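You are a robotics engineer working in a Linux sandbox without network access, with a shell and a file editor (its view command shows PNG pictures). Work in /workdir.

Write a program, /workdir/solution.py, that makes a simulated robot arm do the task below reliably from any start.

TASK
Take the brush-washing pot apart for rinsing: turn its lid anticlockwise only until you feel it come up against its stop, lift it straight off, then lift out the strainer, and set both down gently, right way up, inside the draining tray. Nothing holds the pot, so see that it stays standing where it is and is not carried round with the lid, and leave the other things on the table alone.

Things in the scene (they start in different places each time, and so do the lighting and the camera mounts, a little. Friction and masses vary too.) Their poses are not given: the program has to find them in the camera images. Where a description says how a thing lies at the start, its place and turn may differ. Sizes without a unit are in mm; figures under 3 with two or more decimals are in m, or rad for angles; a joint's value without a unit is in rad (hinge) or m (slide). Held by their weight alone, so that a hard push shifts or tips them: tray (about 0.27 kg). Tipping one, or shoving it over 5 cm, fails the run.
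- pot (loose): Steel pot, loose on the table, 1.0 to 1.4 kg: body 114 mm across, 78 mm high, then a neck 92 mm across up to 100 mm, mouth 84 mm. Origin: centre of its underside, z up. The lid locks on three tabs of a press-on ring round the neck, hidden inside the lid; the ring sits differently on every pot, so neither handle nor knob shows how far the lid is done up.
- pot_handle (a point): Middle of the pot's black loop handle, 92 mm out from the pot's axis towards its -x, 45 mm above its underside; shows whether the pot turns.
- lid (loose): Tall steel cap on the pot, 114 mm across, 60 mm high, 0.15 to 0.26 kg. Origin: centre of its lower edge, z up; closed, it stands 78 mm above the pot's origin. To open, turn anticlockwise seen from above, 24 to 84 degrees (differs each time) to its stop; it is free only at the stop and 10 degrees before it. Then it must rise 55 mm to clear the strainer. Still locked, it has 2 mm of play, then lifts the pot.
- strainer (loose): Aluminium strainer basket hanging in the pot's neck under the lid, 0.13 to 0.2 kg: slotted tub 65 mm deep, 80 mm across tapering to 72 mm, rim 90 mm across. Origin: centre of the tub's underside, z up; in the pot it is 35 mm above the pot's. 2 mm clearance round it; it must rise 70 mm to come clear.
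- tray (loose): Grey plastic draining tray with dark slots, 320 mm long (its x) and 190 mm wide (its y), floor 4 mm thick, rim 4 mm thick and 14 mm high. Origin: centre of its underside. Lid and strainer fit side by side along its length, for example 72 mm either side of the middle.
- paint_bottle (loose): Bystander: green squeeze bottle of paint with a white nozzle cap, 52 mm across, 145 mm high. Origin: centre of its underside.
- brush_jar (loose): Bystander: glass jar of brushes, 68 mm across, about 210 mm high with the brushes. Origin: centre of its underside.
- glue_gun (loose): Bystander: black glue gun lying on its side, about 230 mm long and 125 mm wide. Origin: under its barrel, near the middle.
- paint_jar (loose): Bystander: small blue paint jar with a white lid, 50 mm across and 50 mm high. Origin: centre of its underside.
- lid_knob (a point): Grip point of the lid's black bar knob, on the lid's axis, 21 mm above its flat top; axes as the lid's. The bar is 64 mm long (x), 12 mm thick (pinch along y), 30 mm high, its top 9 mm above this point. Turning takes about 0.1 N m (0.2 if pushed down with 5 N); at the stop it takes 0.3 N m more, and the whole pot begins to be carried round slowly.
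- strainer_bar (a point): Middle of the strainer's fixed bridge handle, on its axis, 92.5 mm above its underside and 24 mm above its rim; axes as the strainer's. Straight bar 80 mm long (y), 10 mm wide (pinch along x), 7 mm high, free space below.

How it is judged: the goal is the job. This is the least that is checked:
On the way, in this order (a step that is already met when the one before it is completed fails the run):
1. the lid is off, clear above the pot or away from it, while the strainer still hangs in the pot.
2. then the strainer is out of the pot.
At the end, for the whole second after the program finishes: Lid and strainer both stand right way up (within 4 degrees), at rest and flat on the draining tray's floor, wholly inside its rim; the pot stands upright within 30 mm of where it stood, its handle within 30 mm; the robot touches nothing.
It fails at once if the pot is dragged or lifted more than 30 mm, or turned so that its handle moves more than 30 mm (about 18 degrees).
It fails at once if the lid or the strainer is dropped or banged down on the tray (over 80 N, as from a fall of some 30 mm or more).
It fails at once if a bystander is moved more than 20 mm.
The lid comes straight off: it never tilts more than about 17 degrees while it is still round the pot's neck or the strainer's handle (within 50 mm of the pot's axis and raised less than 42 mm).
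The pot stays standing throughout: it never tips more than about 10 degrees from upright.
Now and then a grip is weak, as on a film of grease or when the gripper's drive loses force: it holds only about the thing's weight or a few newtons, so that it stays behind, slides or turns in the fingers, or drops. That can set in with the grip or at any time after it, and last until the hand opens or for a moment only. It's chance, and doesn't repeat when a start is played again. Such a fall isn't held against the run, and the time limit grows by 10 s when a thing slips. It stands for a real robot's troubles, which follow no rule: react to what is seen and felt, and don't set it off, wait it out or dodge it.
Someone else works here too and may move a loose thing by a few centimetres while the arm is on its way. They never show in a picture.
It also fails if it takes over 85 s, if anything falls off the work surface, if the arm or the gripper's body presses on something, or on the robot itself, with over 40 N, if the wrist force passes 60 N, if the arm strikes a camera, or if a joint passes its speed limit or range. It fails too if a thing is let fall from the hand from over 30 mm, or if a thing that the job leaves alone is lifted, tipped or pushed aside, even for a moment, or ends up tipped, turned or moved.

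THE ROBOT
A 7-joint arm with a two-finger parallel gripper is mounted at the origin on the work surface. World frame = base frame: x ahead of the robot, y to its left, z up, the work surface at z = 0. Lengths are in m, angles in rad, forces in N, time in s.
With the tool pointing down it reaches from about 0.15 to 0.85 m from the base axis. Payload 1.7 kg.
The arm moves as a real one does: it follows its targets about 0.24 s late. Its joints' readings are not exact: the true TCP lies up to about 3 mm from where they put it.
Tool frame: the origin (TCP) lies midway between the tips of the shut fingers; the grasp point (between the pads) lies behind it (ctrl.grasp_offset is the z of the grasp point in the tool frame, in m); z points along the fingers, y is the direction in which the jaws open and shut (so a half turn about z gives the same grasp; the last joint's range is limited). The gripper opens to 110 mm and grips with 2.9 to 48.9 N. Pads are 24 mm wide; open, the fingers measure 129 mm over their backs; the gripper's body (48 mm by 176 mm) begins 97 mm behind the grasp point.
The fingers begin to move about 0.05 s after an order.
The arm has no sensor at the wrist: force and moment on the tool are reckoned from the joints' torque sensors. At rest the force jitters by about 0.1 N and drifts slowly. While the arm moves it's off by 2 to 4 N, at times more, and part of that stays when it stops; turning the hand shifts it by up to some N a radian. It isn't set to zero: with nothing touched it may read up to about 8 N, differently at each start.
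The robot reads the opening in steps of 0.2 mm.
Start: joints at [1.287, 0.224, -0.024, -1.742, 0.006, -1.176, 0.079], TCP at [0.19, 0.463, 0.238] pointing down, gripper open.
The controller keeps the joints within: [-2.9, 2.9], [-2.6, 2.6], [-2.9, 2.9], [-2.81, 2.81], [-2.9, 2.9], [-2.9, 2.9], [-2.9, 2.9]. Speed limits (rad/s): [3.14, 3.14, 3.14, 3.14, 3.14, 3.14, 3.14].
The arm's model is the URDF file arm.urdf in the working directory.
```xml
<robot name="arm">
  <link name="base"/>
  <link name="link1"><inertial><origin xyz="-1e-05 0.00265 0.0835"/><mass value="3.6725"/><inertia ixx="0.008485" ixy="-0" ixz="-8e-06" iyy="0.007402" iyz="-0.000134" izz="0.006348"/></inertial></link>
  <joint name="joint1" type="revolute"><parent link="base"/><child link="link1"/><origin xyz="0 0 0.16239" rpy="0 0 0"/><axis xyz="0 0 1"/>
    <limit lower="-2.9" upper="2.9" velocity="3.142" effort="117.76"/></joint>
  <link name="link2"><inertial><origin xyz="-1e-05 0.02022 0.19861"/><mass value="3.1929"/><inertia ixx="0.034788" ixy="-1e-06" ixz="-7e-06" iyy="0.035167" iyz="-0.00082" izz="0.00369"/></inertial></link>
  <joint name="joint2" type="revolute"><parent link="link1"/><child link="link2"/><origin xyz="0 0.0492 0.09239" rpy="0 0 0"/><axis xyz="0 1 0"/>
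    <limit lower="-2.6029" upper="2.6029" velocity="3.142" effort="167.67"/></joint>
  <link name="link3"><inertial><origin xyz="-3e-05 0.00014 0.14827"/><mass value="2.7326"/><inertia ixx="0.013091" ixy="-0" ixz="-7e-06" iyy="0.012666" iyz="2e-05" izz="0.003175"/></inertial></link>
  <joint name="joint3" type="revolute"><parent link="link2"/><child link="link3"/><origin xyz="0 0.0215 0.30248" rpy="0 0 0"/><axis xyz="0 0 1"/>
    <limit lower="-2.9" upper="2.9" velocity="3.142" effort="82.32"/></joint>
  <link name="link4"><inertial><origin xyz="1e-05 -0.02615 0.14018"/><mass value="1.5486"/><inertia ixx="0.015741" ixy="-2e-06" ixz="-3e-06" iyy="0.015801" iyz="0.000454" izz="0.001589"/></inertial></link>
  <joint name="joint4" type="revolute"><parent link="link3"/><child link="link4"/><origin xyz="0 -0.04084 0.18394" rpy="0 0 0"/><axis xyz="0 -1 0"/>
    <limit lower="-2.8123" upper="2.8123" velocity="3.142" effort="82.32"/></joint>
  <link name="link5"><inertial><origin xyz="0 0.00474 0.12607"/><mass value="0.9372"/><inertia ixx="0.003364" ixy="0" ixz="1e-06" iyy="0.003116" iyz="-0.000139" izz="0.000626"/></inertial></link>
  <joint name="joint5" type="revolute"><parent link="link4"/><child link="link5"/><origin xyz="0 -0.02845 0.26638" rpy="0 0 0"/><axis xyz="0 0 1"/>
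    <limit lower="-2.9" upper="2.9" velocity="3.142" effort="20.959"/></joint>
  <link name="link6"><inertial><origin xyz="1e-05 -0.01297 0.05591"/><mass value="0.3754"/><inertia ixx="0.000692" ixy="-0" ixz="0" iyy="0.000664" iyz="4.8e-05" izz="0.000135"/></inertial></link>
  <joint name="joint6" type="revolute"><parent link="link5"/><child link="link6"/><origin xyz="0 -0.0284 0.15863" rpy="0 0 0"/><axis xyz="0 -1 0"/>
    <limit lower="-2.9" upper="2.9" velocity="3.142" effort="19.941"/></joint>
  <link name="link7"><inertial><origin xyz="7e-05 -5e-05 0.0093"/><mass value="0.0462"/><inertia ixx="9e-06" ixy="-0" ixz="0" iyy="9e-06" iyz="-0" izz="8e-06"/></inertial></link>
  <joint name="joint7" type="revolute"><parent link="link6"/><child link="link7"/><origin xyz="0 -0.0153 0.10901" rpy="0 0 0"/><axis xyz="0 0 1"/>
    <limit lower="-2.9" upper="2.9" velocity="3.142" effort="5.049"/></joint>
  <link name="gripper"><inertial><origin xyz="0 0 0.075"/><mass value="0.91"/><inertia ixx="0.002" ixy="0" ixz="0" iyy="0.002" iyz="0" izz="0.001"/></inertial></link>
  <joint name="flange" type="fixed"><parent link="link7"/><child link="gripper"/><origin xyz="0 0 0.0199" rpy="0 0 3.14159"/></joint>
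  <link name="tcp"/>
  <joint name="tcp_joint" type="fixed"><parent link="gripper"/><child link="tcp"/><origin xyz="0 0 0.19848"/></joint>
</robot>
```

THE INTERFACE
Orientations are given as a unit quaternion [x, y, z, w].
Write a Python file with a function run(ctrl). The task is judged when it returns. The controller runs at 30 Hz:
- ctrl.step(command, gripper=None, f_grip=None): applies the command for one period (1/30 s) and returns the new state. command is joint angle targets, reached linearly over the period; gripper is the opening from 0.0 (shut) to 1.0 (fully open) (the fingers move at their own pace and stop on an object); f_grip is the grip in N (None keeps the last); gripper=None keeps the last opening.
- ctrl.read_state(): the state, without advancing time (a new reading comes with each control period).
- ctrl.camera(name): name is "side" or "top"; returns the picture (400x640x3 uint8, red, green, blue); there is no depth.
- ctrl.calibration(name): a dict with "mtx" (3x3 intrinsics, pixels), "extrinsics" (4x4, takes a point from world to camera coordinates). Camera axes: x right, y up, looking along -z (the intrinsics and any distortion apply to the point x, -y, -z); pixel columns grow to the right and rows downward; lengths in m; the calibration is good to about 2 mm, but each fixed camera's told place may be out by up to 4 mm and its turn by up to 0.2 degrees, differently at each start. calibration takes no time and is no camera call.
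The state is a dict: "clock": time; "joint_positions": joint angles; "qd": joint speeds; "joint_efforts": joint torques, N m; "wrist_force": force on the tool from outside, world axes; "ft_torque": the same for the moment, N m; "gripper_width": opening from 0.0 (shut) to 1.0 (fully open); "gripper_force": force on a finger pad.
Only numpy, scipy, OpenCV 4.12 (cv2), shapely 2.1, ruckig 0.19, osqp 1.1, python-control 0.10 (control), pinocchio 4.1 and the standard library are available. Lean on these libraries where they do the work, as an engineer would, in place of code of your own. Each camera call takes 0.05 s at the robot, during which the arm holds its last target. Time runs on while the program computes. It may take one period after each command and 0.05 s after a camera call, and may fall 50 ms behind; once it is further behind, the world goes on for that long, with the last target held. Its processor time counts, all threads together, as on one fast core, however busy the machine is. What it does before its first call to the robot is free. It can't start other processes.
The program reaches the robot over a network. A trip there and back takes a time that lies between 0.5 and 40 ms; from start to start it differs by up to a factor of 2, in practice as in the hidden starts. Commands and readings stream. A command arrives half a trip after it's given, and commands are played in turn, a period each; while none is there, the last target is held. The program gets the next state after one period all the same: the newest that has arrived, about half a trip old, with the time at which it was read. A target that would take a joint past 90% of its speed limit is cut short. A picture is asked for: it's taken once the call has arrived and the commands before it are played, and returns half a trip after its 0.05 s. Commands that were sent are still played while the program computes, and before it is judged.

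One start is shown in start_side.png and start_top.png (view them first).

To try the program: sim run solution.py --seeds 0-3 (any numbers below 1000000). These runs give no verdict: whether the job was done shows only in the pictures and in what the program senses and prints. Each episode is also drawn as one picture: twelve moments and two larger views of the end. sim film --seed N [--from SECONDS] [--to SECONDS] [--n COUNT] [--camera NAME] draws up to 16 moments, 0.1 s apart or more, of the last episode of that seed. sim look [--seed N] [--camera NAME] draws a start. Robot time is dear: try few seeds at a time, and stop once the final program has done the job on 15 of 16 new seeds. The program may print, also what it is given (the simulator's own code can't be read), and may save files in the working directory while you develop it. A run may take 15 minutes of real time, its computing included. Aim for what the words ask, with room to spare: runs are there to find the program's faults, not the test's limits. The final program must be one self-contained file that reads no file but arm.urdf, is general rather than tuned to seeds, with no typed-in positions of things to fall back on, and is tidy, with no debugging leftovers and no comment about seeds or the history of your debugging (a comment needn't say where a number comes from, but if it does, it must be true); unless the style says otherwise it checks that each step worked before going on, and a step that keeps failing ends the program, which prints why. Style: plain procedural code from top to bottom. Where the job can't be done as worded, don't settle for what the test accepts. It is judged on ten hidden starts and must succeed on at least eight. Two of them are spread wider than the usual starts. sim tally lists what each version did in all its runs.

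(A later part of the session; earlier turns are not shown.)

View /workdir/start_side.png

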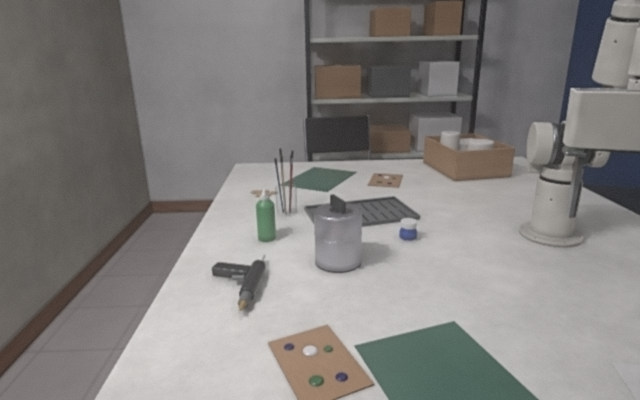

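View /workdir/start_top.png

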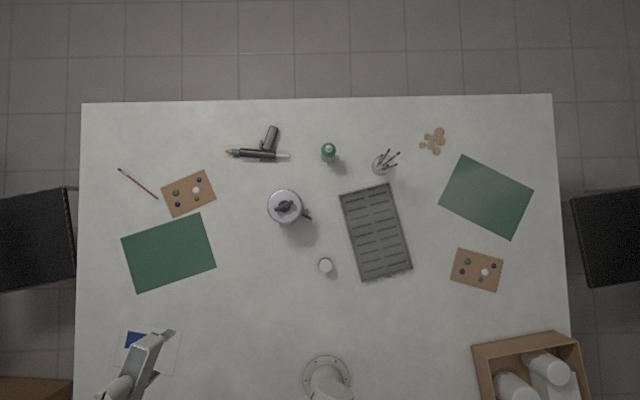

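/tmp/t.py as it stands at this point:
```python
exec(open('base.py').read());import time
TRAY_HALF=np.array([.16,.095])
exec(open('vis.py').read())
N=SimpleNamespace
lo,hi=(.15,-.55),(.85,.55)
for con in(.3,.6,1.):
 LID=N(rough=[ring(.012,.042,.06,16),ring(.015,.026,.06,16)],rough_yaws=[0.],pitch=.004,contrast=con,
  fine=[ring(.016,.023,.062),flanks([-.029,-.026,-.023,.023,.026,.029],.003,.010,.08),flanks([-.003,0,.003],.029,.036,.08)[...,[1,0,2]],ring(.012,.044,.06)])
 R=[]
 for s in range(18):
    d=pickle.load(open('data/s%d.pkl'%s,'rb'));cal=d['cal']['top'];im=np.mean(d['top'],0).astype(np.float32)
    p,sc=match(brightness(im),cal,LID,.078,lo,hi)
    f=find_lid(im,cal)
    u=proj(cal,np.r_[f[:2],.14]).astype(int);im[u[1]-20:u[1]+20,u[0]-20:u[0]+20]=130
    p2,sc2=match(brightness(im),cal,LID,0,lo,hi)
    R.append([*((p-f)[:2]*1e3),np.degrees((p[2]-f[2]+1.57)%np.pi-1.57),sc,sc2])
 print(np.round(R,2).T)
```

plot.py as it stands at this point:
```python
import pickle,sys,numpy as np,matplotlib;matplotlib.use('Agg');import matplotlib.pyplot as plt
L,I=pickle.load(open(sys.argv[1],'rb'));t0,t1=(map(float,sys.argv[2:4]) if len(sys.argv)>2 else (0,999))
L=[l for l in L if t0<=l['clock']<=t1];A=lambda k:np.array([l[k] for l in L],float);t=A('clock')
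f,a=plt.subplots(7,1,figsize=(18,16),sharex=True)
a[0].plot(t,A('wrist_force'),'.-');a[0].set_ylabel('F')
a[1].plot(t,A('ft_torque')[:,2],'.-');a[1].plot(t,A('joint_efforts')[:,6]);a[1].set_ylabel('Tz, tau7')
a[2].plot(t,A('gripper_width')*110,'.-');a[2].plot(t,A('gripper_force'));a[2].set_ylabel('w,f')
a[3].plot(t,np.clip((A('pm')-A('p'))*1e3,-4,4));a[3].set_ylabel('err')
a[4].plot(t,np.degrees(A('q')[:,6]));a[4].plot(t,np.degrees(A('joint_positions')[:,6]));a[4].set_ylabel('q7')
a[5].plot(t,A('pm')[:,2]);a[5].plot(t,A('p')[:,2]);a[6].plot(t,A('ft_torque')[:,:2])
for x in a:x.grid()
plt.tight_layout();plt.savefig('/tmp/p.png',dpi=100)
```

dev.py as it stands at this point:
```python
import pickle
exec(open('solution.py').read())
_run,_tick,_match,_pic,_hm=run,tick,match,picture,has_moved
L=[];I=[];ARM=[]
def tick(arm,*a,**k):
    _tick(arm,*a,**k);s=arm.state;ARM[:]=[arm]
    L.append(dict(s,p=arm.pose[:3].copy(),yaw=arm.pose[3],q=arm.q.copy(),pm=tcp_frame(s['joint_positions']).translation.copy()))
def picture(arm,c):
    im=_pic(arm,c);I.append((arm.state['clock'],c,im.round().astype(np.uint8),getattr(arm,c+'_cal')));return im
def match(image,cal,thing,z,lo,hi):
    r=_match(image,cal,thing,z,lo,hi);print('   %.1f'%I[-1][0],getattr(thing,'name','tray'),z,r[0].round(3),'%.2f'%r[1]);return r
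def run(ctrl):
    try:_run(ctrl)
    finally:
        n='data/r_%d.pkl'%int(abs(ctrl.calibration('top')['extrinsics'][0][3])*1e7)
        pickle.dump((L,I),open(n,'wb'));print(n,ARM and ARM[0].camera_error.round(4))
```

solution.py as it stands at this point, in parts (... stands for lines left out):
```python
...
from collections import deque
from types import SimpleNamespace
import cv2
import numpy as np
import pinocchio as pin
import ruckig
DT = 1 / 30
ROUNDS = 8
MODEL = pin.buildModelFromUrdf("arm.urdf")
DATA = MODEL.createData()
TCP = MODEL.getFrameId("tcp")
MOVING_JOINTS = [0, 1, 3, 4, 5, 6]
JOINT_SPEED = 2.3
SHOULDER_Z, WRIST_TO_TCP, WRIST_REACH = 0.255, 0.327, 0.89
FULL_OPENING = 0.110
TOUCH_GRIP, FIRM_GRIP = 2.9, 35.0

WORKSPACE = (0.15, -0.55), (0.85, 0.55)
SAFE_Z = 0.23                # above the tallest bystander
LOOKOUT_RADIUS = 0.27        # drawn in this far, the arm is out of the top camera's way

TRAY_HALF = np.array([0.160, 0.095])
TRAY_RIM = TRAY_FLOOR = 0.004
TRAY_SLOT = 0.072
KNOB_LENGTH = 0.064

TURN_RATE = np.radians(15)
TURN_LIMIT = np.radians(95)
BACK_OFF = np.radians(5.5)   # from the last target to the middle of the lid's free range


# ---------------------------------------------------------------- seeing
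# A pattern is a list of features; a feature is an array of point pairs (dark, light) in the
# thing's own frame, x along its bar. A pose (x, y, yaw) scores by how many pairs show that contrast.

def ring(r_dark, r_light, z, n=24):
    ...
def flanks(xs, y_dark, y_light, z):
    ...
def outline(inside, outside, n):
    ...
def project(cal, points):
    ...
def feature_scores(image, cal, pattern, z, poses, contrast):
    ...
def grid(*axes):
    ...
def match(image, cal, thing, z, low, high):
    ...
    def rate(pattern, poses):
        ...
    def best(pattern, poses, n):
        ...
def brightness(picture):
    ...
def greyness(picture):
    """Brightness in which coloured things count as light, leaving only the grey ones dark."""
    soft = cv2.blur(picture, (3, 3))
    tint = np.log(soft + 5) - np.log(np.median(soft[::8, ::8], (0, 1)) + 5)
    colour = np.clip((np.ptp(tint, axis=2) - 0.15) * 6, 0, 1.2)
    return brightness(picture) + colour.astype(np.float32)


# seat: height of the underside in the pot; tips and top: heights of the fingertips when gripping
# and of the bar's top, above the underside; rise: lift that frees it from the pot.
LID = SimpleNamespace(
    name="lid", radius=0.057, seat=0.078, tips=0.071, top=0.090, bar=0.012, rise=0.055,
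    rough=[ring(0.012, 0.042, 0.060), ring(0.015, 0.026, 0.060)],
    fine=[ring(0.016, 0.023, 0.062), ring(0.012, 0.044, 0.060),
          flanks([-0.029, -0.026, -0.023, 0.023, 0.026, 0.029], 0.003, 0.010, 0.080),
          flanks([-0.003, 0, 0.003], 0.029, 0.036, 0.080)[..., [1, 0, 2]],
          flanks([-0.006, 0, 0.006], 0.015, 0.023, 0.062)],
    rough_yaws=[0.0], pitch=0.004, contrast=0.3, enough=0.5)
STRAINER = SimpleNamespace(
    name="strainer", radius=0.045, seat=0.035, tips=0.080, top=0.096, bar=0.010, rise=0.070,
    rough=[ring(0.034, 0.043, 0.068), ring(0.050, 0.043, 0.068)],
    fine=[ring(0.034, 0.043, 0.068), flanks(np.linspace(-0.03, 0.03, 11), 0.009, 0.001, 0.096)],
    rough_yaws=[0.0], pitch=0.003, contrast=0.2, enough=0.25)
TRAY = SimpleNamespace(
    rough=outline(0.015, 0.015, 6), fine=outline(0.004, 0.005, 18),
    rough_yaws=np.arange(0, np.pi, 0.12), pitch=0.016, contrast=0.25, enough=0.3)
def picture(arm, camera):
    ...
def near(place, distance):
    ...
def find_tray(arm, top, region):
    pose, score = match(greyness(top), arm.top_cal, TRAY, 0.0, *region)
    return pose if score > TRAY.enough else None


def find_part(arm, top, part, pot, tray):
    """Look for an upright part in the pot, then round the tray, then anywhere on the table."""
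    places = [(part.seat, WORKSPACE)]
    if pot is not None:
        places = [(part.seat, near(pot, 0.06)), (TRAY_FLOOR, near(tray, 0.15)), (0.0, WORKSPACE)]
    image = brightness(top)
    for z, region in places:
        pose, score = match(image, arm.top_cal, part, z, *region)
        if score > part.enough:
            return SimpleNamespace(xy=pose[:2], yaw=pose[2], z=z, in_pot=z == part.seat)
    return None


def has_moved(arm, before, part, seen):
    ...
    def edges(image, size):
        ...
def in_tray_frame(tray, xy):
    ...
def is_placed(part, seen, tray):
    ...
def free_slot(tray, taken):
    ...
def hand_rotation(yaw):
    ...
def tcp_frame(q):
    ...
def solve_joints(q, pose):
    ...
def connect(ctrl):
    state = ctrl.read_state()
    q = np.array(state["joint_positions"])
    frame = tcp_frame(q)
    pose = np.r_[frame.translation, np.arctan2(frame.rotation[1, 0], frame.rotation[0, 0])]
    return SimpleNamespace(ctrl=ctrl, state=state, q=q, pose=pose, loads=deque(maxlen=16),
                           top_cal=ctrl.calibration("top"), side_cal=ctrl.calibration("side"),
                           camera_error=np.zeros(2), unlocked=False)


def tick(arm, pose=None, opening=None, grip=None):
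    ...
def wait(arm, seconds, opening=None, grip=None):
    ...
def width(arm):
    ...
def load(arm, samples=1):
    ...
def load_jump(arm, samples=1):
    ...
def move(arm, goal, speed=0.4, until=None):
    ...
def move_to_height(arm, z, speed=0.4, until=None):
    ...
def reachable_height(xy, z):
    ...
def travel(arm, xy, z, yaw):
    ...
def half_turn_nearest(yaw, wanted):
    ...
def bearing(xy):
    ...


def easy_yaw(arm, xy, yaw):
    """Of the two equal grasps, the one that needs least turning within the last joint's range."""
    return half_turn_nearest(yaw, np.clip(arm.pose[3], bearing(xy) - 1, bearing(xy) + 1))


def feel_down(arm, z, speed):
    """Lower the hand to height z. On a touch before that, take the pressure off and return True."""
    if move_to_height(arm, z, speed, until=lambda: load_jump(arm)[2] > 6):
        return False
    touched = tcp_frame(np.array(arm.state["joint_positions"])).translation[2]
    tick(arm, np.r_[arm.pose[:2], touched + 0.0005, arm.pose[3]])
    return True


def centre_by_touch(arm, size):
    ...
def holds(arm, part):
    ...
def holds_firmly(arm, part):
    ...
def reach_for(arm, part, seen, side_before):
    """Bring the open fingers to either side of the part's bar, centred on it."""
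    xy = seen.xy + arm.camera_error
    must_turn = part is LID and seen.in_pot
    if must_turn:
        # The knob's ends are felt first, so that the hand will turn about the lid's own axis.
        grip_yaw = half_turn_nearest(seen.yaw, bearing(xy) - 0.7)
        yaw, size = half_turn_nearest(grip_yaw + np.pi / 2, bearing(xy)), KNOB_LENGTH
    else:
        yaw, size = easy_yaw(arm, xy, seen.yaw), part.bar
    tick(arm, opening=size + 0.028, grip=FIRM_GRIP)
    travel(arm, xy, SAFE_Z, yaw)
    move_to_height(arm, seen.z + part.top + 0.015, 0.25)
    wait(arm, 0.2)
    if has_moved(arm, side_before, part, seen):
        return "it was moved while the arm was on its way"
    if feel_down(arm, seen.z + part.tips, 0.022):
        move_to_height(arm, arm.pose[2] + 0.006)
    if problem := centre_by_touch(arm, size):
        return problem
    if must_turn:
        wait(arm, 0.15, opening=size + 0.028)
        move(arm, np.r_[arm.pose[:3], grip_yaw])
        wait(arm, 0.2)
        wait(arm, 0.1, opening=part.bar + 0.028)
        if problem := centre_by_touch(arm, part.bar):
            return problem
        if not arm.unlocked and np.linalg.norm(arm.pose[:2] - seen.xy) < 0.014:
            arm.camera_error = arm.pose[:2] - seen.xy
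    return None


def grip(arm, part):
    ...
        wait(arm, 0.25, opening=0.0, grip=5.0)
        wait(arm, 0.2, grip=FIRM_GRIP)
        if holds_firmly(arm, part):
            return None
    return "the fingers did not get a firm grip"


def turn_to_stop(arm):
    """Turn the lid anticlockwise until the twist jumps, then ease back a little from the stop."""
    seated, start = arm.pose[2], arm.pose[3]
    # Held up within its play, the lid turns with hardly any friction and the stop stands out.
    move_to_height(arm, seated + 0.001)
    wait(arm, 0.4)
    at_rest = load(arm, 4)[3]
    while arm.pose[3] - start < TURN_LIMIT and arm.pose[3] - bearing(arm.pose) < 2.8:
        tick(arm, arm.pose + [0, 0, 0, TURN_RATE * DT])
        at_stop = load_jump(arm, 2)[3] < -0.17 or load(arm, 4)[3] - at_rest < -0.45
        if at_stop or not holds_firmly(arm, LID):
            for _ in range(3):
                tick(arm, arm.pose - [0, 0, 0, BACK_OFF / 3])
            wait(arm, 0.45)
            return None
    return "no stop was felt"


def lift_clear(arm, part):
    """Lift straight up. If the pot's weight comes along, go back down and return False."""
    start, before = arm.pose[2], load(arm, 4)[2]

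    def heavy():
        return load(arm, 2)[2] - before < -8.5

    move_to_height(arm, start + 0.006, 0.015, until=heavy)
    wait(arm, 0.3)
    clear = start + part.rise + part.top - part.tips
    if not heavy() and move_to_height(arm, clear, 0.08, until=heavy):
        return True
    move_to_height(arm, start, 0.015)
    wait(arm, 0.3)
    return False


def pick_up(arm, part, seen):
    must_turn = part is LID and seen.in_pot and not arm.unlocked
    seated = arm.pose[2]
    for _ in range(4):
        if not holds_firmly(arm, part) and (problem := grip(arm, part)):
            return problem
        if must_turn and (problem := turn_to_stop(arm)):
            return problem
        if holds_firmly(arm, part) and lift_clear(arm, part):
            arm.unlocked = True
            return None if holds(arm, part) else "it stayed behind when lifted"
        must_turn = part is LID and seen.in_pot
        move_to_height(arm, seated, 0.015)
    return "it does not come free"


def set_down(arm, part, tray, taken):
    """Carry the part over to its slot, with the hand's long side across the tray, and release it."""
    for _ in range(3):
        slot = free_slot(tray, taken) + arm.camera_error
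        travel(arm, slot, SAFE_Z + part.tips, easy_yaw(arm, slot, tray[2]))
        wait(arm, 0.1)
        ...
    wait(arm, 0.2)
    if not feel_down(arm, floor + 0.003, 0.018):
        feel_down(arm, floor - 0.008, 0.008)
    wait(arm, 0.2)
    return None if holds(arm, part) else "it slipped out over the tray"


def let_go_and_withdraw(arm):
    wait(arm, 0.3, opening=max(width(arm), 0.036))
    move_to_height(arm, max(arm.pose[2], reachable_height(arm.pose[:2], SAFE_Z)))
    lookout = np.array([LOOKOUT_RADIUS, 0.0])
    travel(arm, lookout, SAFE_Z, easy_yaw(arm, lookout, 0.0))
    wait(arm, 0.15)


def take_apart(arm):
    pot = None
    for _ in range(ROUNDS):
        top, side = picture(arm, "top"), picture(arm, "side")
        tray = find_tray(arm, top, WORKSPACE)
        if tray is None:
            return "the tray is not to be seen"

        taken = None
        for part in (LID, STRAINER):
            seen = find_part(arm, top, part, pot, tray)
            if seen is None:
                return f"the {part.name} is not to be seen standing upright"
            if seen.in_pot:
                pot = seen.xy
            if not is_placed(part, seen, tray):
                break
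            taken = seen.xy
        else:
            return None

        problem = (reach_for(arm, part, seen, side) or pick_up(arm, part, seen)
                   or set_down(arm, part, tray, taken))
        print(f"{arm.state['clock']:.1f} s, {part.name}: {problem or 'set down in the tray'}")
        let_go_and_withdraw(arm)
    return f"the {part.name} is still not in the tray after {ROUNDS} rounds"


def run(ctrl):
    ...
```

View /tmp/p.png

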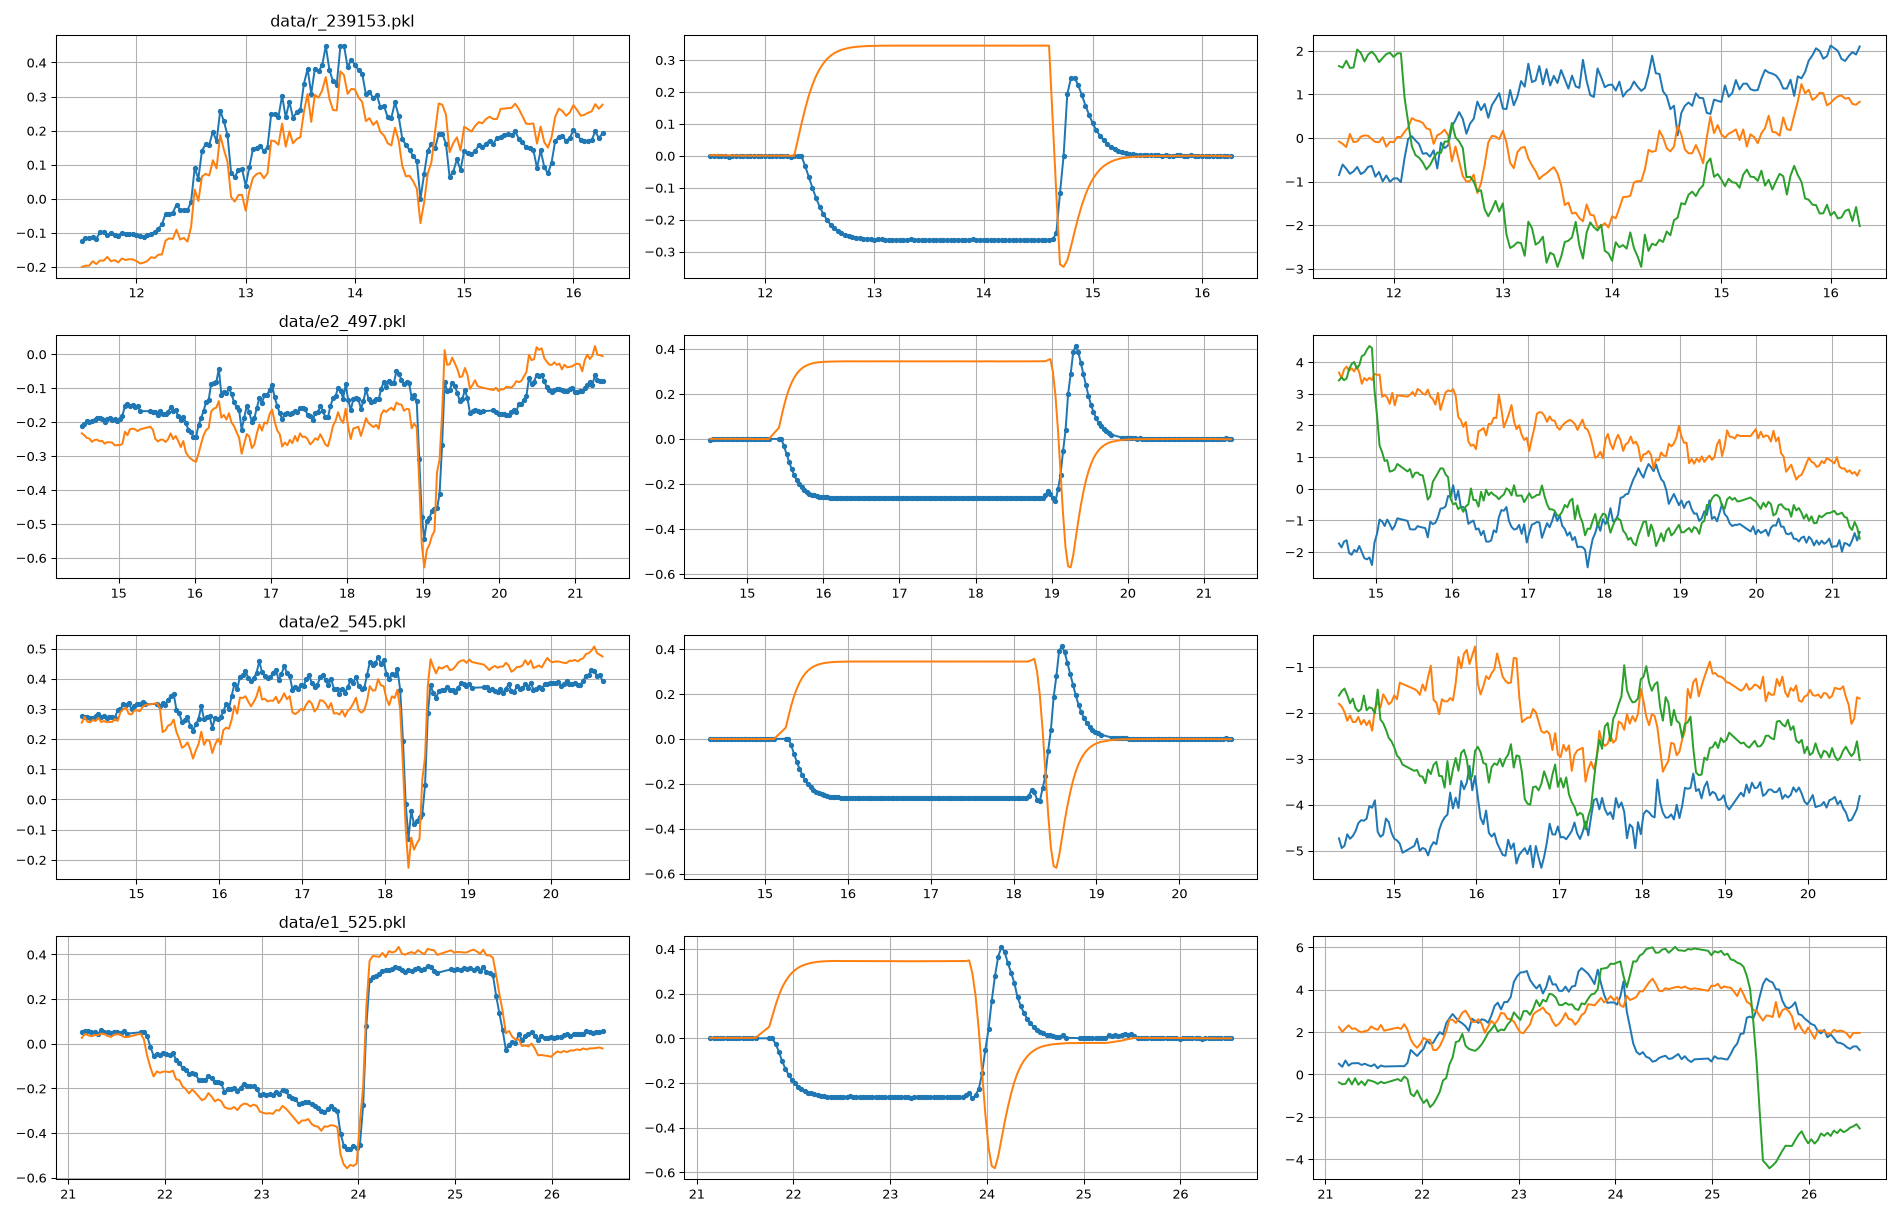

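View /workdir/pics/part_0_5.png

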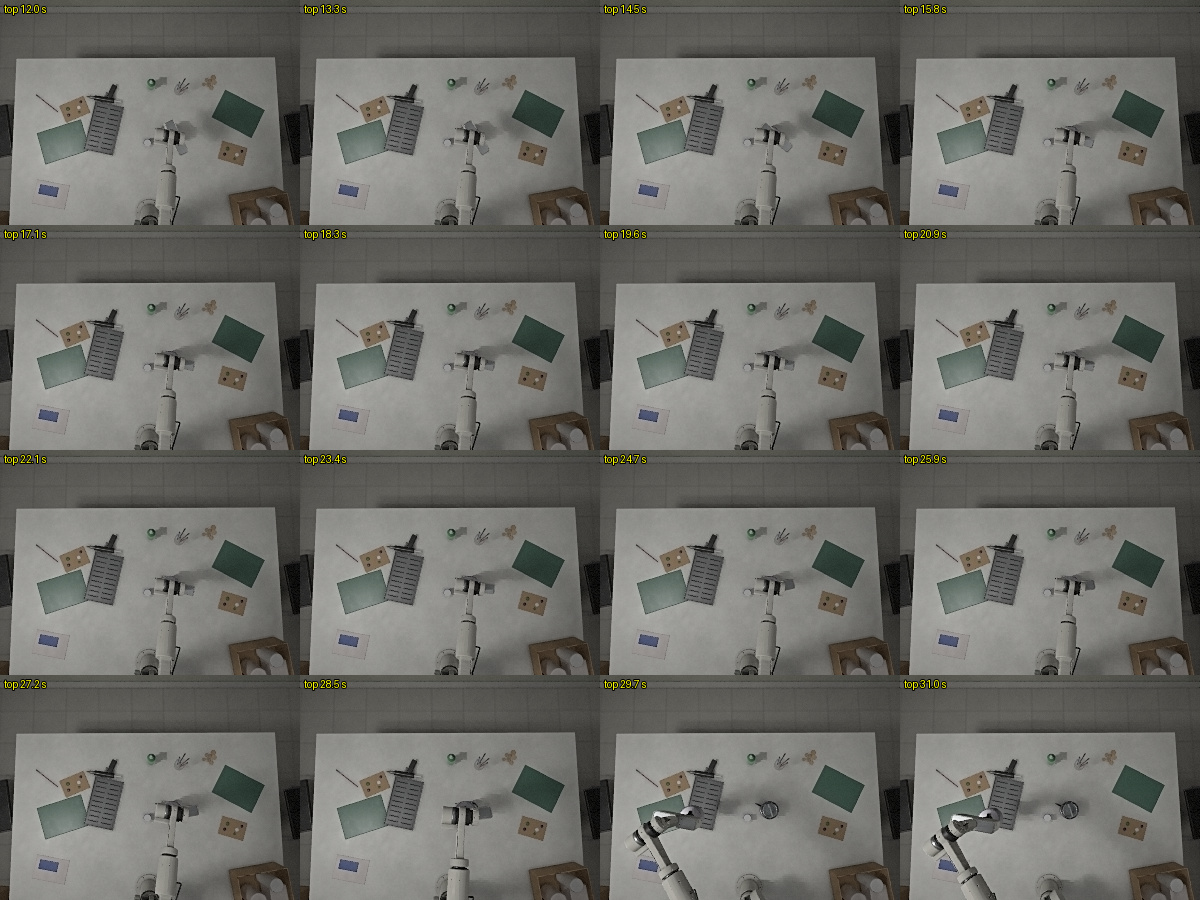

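```bash
cd /workdir; cat > /tmp/t.py <<'E'
import pickle,sys,numpy as np,matplotlib;matplotlib.use('Agg');import matplotlib.pyplot as plt
fs=sys.argv[1:]
f,a=plt.subplots(len(fs),3,figsize=(20,3.2*len(fs)),squeeze=False)
for ax,n in zip(a,fs):
    L,I=pickle.load(open(n,'rb'));A=lambda k:np.array([l[k] for l in L],float)
    dy=np.r_[0,np.diff(A('yaw'))];i=np.where((abs(dy-np.radians(.5))<1e-7)&(A('gripper_force')>20))[0]
    s=slice(i[0]+15,i[-1]+3);t=A('clock')[s];q=A('joint_positions')[s,6]
    r=(q+np.radians(15)*t)*1e3
    ax[0].plot(t,r-np.median(r),'.-');ax[0].set_ylim(-3,6);ax[1].plot(t,A('qd')[s,6],'.-');ax[1].set_ylim(-.29,-.22);ax[2].plot(t[1:],np.diff(t),'.')
    for x in ax:x.grid()
plt.tight_layout();plt.savefig('/tmp/p.png',dpi=95)
E
python /tmp/t.py data/r_239153.pkl data/e2_497.pkl data/e2_545.pkl data/e1_525.pkl
```

View /tmp/p.png

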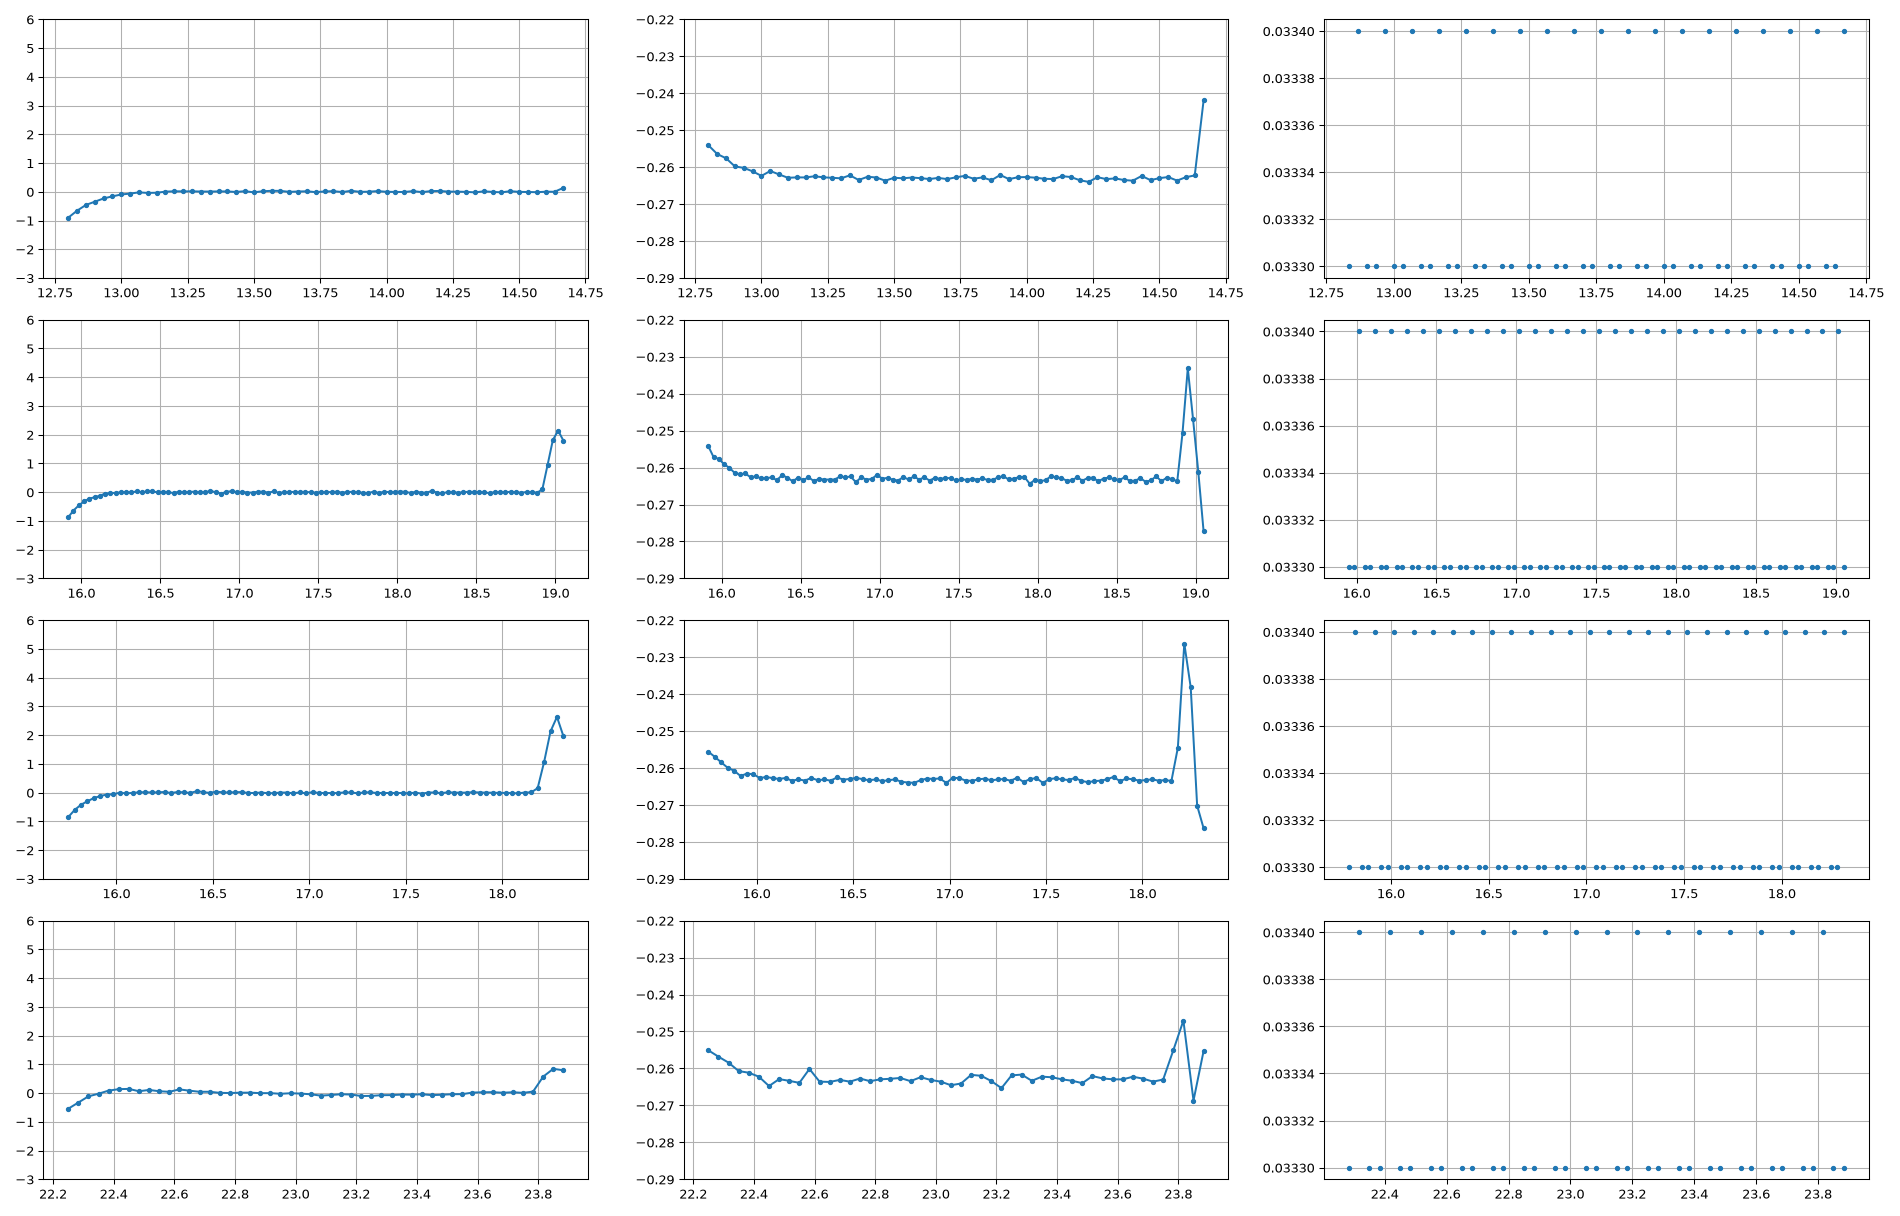

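```bash
cd /workdir; cat > ed.py <<'E'
import re
def sub(s,name,new):
    m=re.search(r'^def %s\(.*?(?=^\S)'%name,s[:]+'\nX',re.S|re.M)
    a=s.index('def %s('%name);m=re.compile(r'\n\n\n(?=\S)').search(s,a);b=m.start() if m else len(s)
    return s[:a]+new.strip('\n')+s[b:]
def rep(s,a,b):
    assert s.count(a)==1,(s.count(a),a);return s.replace(a,b)
E
python - <<'E'
from ed import *
s=open('solution.py').read()
s=sub(s,'has_moved','''
def has_moved(arm, camera, before, corners):
    """Whether what filled the box with these corners in an earlier picture now lies elsewhere."""
    pixels = project(arm.cal[camera], corners)
    pixels = (pixels[:, :2] / pixels[:, 2:]).astype(np.int32)
    left, top, columns, rows = cv2.boundingRect(pixels)
    mask = np.zeros((rows, columns), np.uint8)
    cv2.fillConvexPoly(mask, cv2.convexHull(pixels) - [left, top], 1)
    slack = 20

    def edges(image, border):
        size = columns + 2 * border, rows + 2 * border
        patch = cv2.getRectSubPix(brightness(image), size, (left + columns / 2, top + rows / 2))
        return cv2.GaussianBlur(patch, (0, 0), 1) - cv2.GaussianBlur(patch, (0, 0), 2)

    fit = cv2.matchTemplate(edges(picture(arm, camera), slack), edges(before, 0),
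                            cv2.TM_CCOEFF_NORMED, mask=mask)
    return fit[slack, slack] < max(fit.max() - 0.02, 0.15)


def box(xy, yaw, half, height):
    corners = grid([-half[0], half[0]], [-half[1], half[1]], [0, -height])
    return corners @ hand_rotation(yaw) + [*xy, 0]
''')
s=s.replace('arm.top_cal','arm.cal["top"]')
s=rep(s,'''top_cal=ctrl.calibration("top"), side_cal=ctrl.calibration("side"),''','''cal={name: ctrl.calibration(name) for name in ("top", "side")},''')
s=rep(s,'has_moved(arm, side_before, part, seen)','has_moved(arm, "side", side_before, box(seen.xy, 0, [part.radius] * 2, seen.z + part.tips / 2))')
s=sub(s,'find_tray','''
def find_tray(arm, top):
    pose, score = match(greyness(top), arm.cal["top"], TRAY, 0.0, *WORKSPACE)
    if score < TRAY.enough:
        raise RuntimeError("the tray is not to be seen")
    return pose
''')
s=sub(s,'turn_to_stop','''
def turn_to_stop(arm):
    """Turn the lid anticlockwise until it meets its stop, then ease back a little.

    The twist reading wanders as the arm moves, so the stop is felt chiefly by the last joint,
    which is checked for an instant when the load comes on. A failing grip also ends the turn.
    """
    start, fastest = arm.pose[3], 0.0
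    while arm.pose[3] - start < TURN_LIMIT and arm.q[6] > -2.8:
        tick(arm, arm.pose + [0, 0, 0, TURN_RATE * DT])
        speed = -arm.state["qd"][6]
        fastest = max(fastest, speed)
        checked = min(fastest, TURN_RATE) - speed > STOP_SLOWDOWN
        if checked or load_jump(arm, 2)[3] < -STOP_TWIST or not holds_firmly(arm, LID):
            for _ in range(3):
                tick(arm, arm.pose - [0, 0, 0, BACK_OFF / 3])
            wait(arm, 0.45)
            return
    raise RuntimeError("no stop was felt within the lid's travel")
''')
s=rep(s,"BACK_OFF = ","STOP_SLOWDOWN = 0.011        # rad/s\nSTOP_TWIST = 0.3             # N m\nBACK_OFF = ")
s=sub(s,'grip','''
def grip(arm, part, z):
    """Unless it is held already, pinch the bar at height z and take the part's weight.

    Raised by 1 mm the lid hangs within its play, where it turns with hardly any friction.
    """
    for _ in range(3):
        if holds_firmly(arm, part):
            return True
        wait(arm, 0.1, opening=part.bar + 0.008)
        move_to_height(arm, z, 0.015)
        wait(arm, 0.15)
        wait(arm, 0.25, opening=0.0, grip=5.0)
        wait(arm, 0.15, grip=FIRM_GRIP)
        move_to_height(arm, z + 0.001)
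        wait(arm, 0.45)
    return holds_firmly(arm, part)
''')
s=sub(s,'lift_clear','''
def lift_clear(arm, part):
    """Lift straight up. If the pot's weight comes along, go back down and return False."""
    start = arm.pose[2]
    for rise, speed in ((0.006, 0.015), (part.rise + part.top - part.tips, 0.08)):
        before = load(arm, 4)[2]

        def heavy():
            return load(arm, 2)[2] - before < -POT_PULL

        rose = move_to_height(arm, start + rise, speed, until=heavy)
        wait(arm, 0.3 if rose else 0.0)
        if not rose or heavy():
            move_to_height(arm, start, 0.03)
            wait(arm, 0.4)
            return False
    return True
''')
s=rep(s,"\nTURN_RATE","POT_PULL = 6.5               # N, between the weight of a part and that of the pot\n\nTURN_RATE")
s=sub(s,'pick_up','''
def pick_up(arm, part, seen):
    """The lid is turned only while it is known to be locked, so never from against its stop."""
    lid_on_pot = part is LID and seen.in_pot
    locked, z = lid_on_pot and not arm.turned, arm.pose[2]
    for _ in range(5):
        if not grip(arm, part, z):
            return "the fingers did not get a firm grip"
        if locked:
            turn_to_stop(arm)
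            locked, arm.turned = False, True
        elif lift_clear(arm, part):
            return None if holds(arm, part) else "it stayed behind when lifted"
        else:
            locked = lid_on_pot
    return "it does not come free"
''').replace('for _ in range(5):\n        if not grip','for _ in range(8):\n        if not grip')
s=s.replace('arm.unlocked','arm.turned').replace('unlocked=False','turned=False')
s=sub(s,'set_down','''
def carry(arm, part, tray, top, taken):
    """Bring the part over its slot, with the hand's long side across the tray."""
    height = SAFE_Z + part.tips
    for _ in range(3):
        slot = free_slot(tray, taken) + arm.camera_error
        travel(arm, slot, height, easy_yaw(arm, slot, tray[2]))
        if not holds(arm, part):
            return "it slipped out on the way"
        if not has_moved(arm, "top", top, box(tray[:2], tray[2], TRAY_HALF + 0.005, 0.014)):
            return None
        go_to_lookout(arm, height)
        top = picture(arm, "top")
        tray = find_tray(arm, top)
    raise RuntimeError("the tray does not stay in one place")


def set_down(arm, part):
    floor = TRAY_FLOOR + part.tips
    move_to_height(arm, floor + 0.028, 0.3)
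    wait(arm, 0.2)
    if not holds(arm, part):
        return "it slipped out over the tray"
    if not feel_down(arm, floor + 0.003, 0.018):
        feel_down(arm, floor - 0.008, 0.008)
    wait(arm, 0.2)
    return None
''')
s=sub(s,'let_go_and_withdraw','''
def let_go_and_withdraw(arm):
    wait(arm, 0.3, opening=max(width(arm), 0.036))
    go_to_lookout(arm, SAFE_Z)
''')
s=rep(s,"def feel_down(",'''def go_to_lookout(arm, z):
    travel(arm, LOOKOUT, z, easy_yaw(arm, LOOKOUT, 0.0))
    wait(arm, 0.15)


def feel_down(''')
s=rep(s,"LOOKOUT_RADIUS = 0.27        # drawn in this far, the arm is out of the top camera's way","LOOKOUT = np.array([0.25, 0.0])   # with the hand drawn in to here, the top camera sees past the arm")
s=rep(s,'''        tray = find_tray(arm, top, WORKSPACE)
        if tray is None:
            return "the tray is not to be seen"

''','''        tray = find_tray(arm, top)
''')
s=rep(s,"or set_down(arm, part, tray, taken))","or carry(arm, part, tray, top, taken) or set_down(arm, part))")
s=rep(s,'''fine=[ring(0.016, 0.023, 0.062), ring(0.012, 0.044, 0.060),''','''fine=[ring(0.016, 0.023, 0.062), *np.split(ring(0.013, 0.044, 0.060), 4),''')
open('solution.py','w').write(s)
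d=open('dev.py').read()
d=d.replace("getattr(arm,c+'_cal')","arm.cal[c]")
d=d[:d.index('def run')]+'''
_mt=cv2.matchTemplate
def mt(*a,**k):
    f=_mt(*a,**k);print('   moved? %.2f max %.2f'%(f[20,20],f.max()),np.array(np.unravel_index(f.argmax(),f.shape))-20);return f
cv2.matchTemplate=mt
_tts,_lc,_cb=turn_to_stop,lift_clear,centre_by_touch
def turn_to_stop(arm):
    y=arm.pose[3];n=len(L);_tts(arm);T=[l['ft_torque'][2] for l in L[-21:-13]];print('   %.1f turned %.1f'%(arm.state['clock'],np.degrees(arm.pose[3]-y)),'dip %.3f'%(TURN_RATE+L[-18]['qd'][6]),'dT %.2f'%(min(T)-T[0]))
def lift_clear(arm,p):
    r=_lc(arm,p)
    if not r:print('   %.1f HEAVY'%arm.state['clock'])
    return r
def centre_by_touch(arm,s):
    p=arm.pose.copy();r=_cb(arm,s);print('   centred by',((arm.pose-p)[:2]*1e3).round(1));return r
def dump(ctrl):
    n='data/r_%d.pkl'%int(abs(ctrl.calibration('top')['extrinsics'][0][3])*1e7)
    pickle.dump((L,I),open(n,'wb'));print(n,ARM and ARM[0].camera_error.round(4))
_t2=tick
def tick(arm,*a,**k):
    _t2(arm,*a,**k)
    if arm.state['clock']>84 and L[-2]['clock']<=84:dump(arm.ctrl)
def run(ctrl):
    try:_run(ctrl)
    finally:dump(ctrl)
'''
open('dev.py','w').write(d)
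E
sim run dev.py --seeds 3-5
```

```text
seed 3: ran (50.7 s, 0.13 s of it while the program computed)
  peaks (forces smoothed over 0.04 s; joint_speed as a share of its limit): {'wrist_N': 10.95, 'joint_speed': 0.62}; upsets: ['tray was moved 25 mm at 1.3 s']
  printed:
       0.0 tray 0.0 [0.481 0.226 2.963] 0.87
       0.0 lid 0.078 [ 0.525 -0.144  0.074] 0.84
       moved? 0.82 max 0.82 [0 0]
       centred by [3.  0.2]
       centred by [-0.3  3.5]
       16.5 turned 31.5 dip 0.045 dT -0.45
       moved? -0.22 max 0.61 [ 3 -6]
       22.4 tray 0.0 [0.469 0.247 2.964] 0.90
       moved? 0.76 max 0.76 [0 0]
    27.6 s, lid: set down in the tray
       30.3 tray 0.0 [0.47  0.247 2.97 ] 0.91
       30.3 lid 0.078 [ 0.559 -0.162  0.883] 0.33
       30.3 lid 0.004 [0.401 0.257 2.962] 0.80
       30.3 strainer 0.035 [ 0.527 -0.142  0.936] 0.89
       moved? 0.90 max 0.90 [0 0]
       centred by [-0.3  0.2]
       moved? 0.88 max 0.88 [0 0]
    46.4 s, strainer: set down in the tray
       49.1 tray 0.0 [0.47  0.247 2.97 ] 0.90
       49.1 lid 0.078 [ 0.495 -0.13   1.118] 0.29
       49.1 lid 0.004 [0.4   0.257 2.962] 0.81
       49.1 strainer 0.035 [ 0.527 -0.143  0.23 ] 0.13
       49.1 strainer 0.004 [0.542 0.236 2.946] 0.71
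    Done: lid and strainer stand in the tray.
    data/r_4551.pkl [0.0027 0.0037]
seed 4: ran (57.08 s, 0.13 s of it while the program computed)
  peaks (forces smoothed over 0.04 s; joint_speed as a share of its limit): {'wrist_N': 13.96, 'joint_speed': 0.62}
  printed:
       0.0 tray 0.0 [ 0.464 -0.087  2.98 ] 0.92
       0.0 lid 0.078 [0.58  0.163 1.   ] 0.85
       moved? 0.90 max 0.90 [0 0]
       centred by [1.4 2.2]
       centred by [ 0.9 -0.6]
       16.2 turned 48.0 dip 0.013 dT -0.47
       moved? 0.54 max 0.55 [-18   3]
    24.5 s, lid: set down in the tray
       26.9 tray 0.0 [ 0.464 -0.087  2.982] 0.93
       26.9 lid 0.078 [0.635 0.163 2.506] 0.42
       26.9 lid 0.004 [ 0.39  -0.074  2.982] 0.85
       26.9 strainer 0.035 [0.578 0.162 2.118] 0.26
       moved? 0.94 max 0.94 [0 0]
       centred by [1.7 1. ]
       moved? 0.49 max 0.49 [0 0]
    43.7 s, strainer: set down in the tray
       46.4 tray 0.0 [ 0.464 -0.087  2.987] 0.95
       46.4 lid 0.078 [0.58  0.191 3.026] 0.35
       46.4 lid 0.004 [ 0.39  -0.074  2.987] 0.85
       46.4 strainer 0.035 [0.619 0.141 1.637] 0.39
       moved? 0.94 max 0.94 [0 0]
       centred by [0. 0.]
    52.7 s, strainer: the fingers did not meet its bar
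       55.5 tray 0.0 [ 0.464 -0.087  2.987] 0.95
       55.5 lid 0.078 [ 0.579  0.191 -0.098] 0.34
       55.5 lid 0.004 [ 0.39  -0.075  2.989] 0.85
       55.5 strainer 0.035 [0.579 0.162 0.45 ] 0.11
       55.5 strainer 0.004 [ 0.532 -0.097  3.024] 0.82
    Done: lid and strainer stand in the tray.
    data/r_25352.pkl [0.0023 0.0016]
seed 5: stopped at 85.00 s: out of time (85.0 s, 0.07 s of it while the program computed)
  peaks (forces smoothed over 0.04 s; joint_speed as a share of its limit): {'wrist_N': 7.61, 'joint_speed': 0.62}
  printed:
       0.0 tray 0.0 [0.535 0.285 2.916] 0.64
       0.0 lid 0.078 [ 0.484 -0.13   1.991] 0.88
       moved? 0.89 max 0.89 [0 0]
       centred by [ 0.8 -1.7]
       centred by [2.6 1.1]
       18.5 turned 75.0 dip 0.032 dT -0.59
       moved? 0.75 max 0.75 [0 0]
    27.1 s, lid: set down in the tray
       29.8 tray 0.0 [0.535 0.285 2.91 ] 0.64
       29.8 lid 0.078 [ 0.525 -0.079  1.754] 0.59
       moved? 0.97 max 0.97 [0 0]
       centred by [0. 0.]
    35.9 s, lid: the fingers did not meet its bar
       38.4 tray 0.0 [0.535 0.286 2.922] 0.66
       38.4 lid 0.078 [ 0.525 -0.079  1.754] 0.57
       moved? 0.97 max 0.97 [0 0]
       centred by [0. 0.]
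    44.5 s, lid: the fingers did not meet its bar
       46.9 tray 0.0 [0.535 0.285 2.907] 0.64
       46.9 lid 0.078 [ 0.525 -0.079  1.756] 0.58
       moved? 0.97 max 0.97 [0 0]
       centred by [0. 0.]
    53.0 s, lid: the fingers did not meet its bar
       55.5 tray 0.0 [0.534 0.285 2.913] 0.64
       55.5 lid 0.078 [ 0.525 -0.079  1.756] 0.58
       moved? 0.97 max 0.97 [0 0]
       centred by [0. 0.]
    61.5 s, lid: the fingers did not meet its bar
       64.0 tray 0.0 [0.535 0.285 2.91 ] 0.65
       64.0 lid 0.078 [ 0.525 -0.079  1.753] 0.55
       moved? 0.97 max 0.97 [0 0]
       centred by [0. 0.]
    70.1 s, lid: the fingers did not meet its bar
       72.6 tray 0.0 [0.535 0.285 2.91 ] 0.64
       72.6 lid 0.078 [ 0.525 -0.079  1.756] 0.57
       moved? 0.97 max 0.97 [0 0]
       centred by [0. 0.]
    78.7 s, lid: the fingers did not meet its bar
       81.1 tray 0.0 [0.535 0.285 2.916] 0.64
       81.1 lid 0.078 [ 0.525 -0.079  1.756] 0.57
       moved? 0.97 max 0.97 [0 0]
    data/r_29613.pkl [ 0.0033 -0.0005]
seed 3 drawn, picture: /workdir/pics/film_26_3.png
seed 4 drawn, picture: /workdir/pics/film_26_4.png
seed 5 drawn, picture: /workdir/pics/film_26_5.png
3 run
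```

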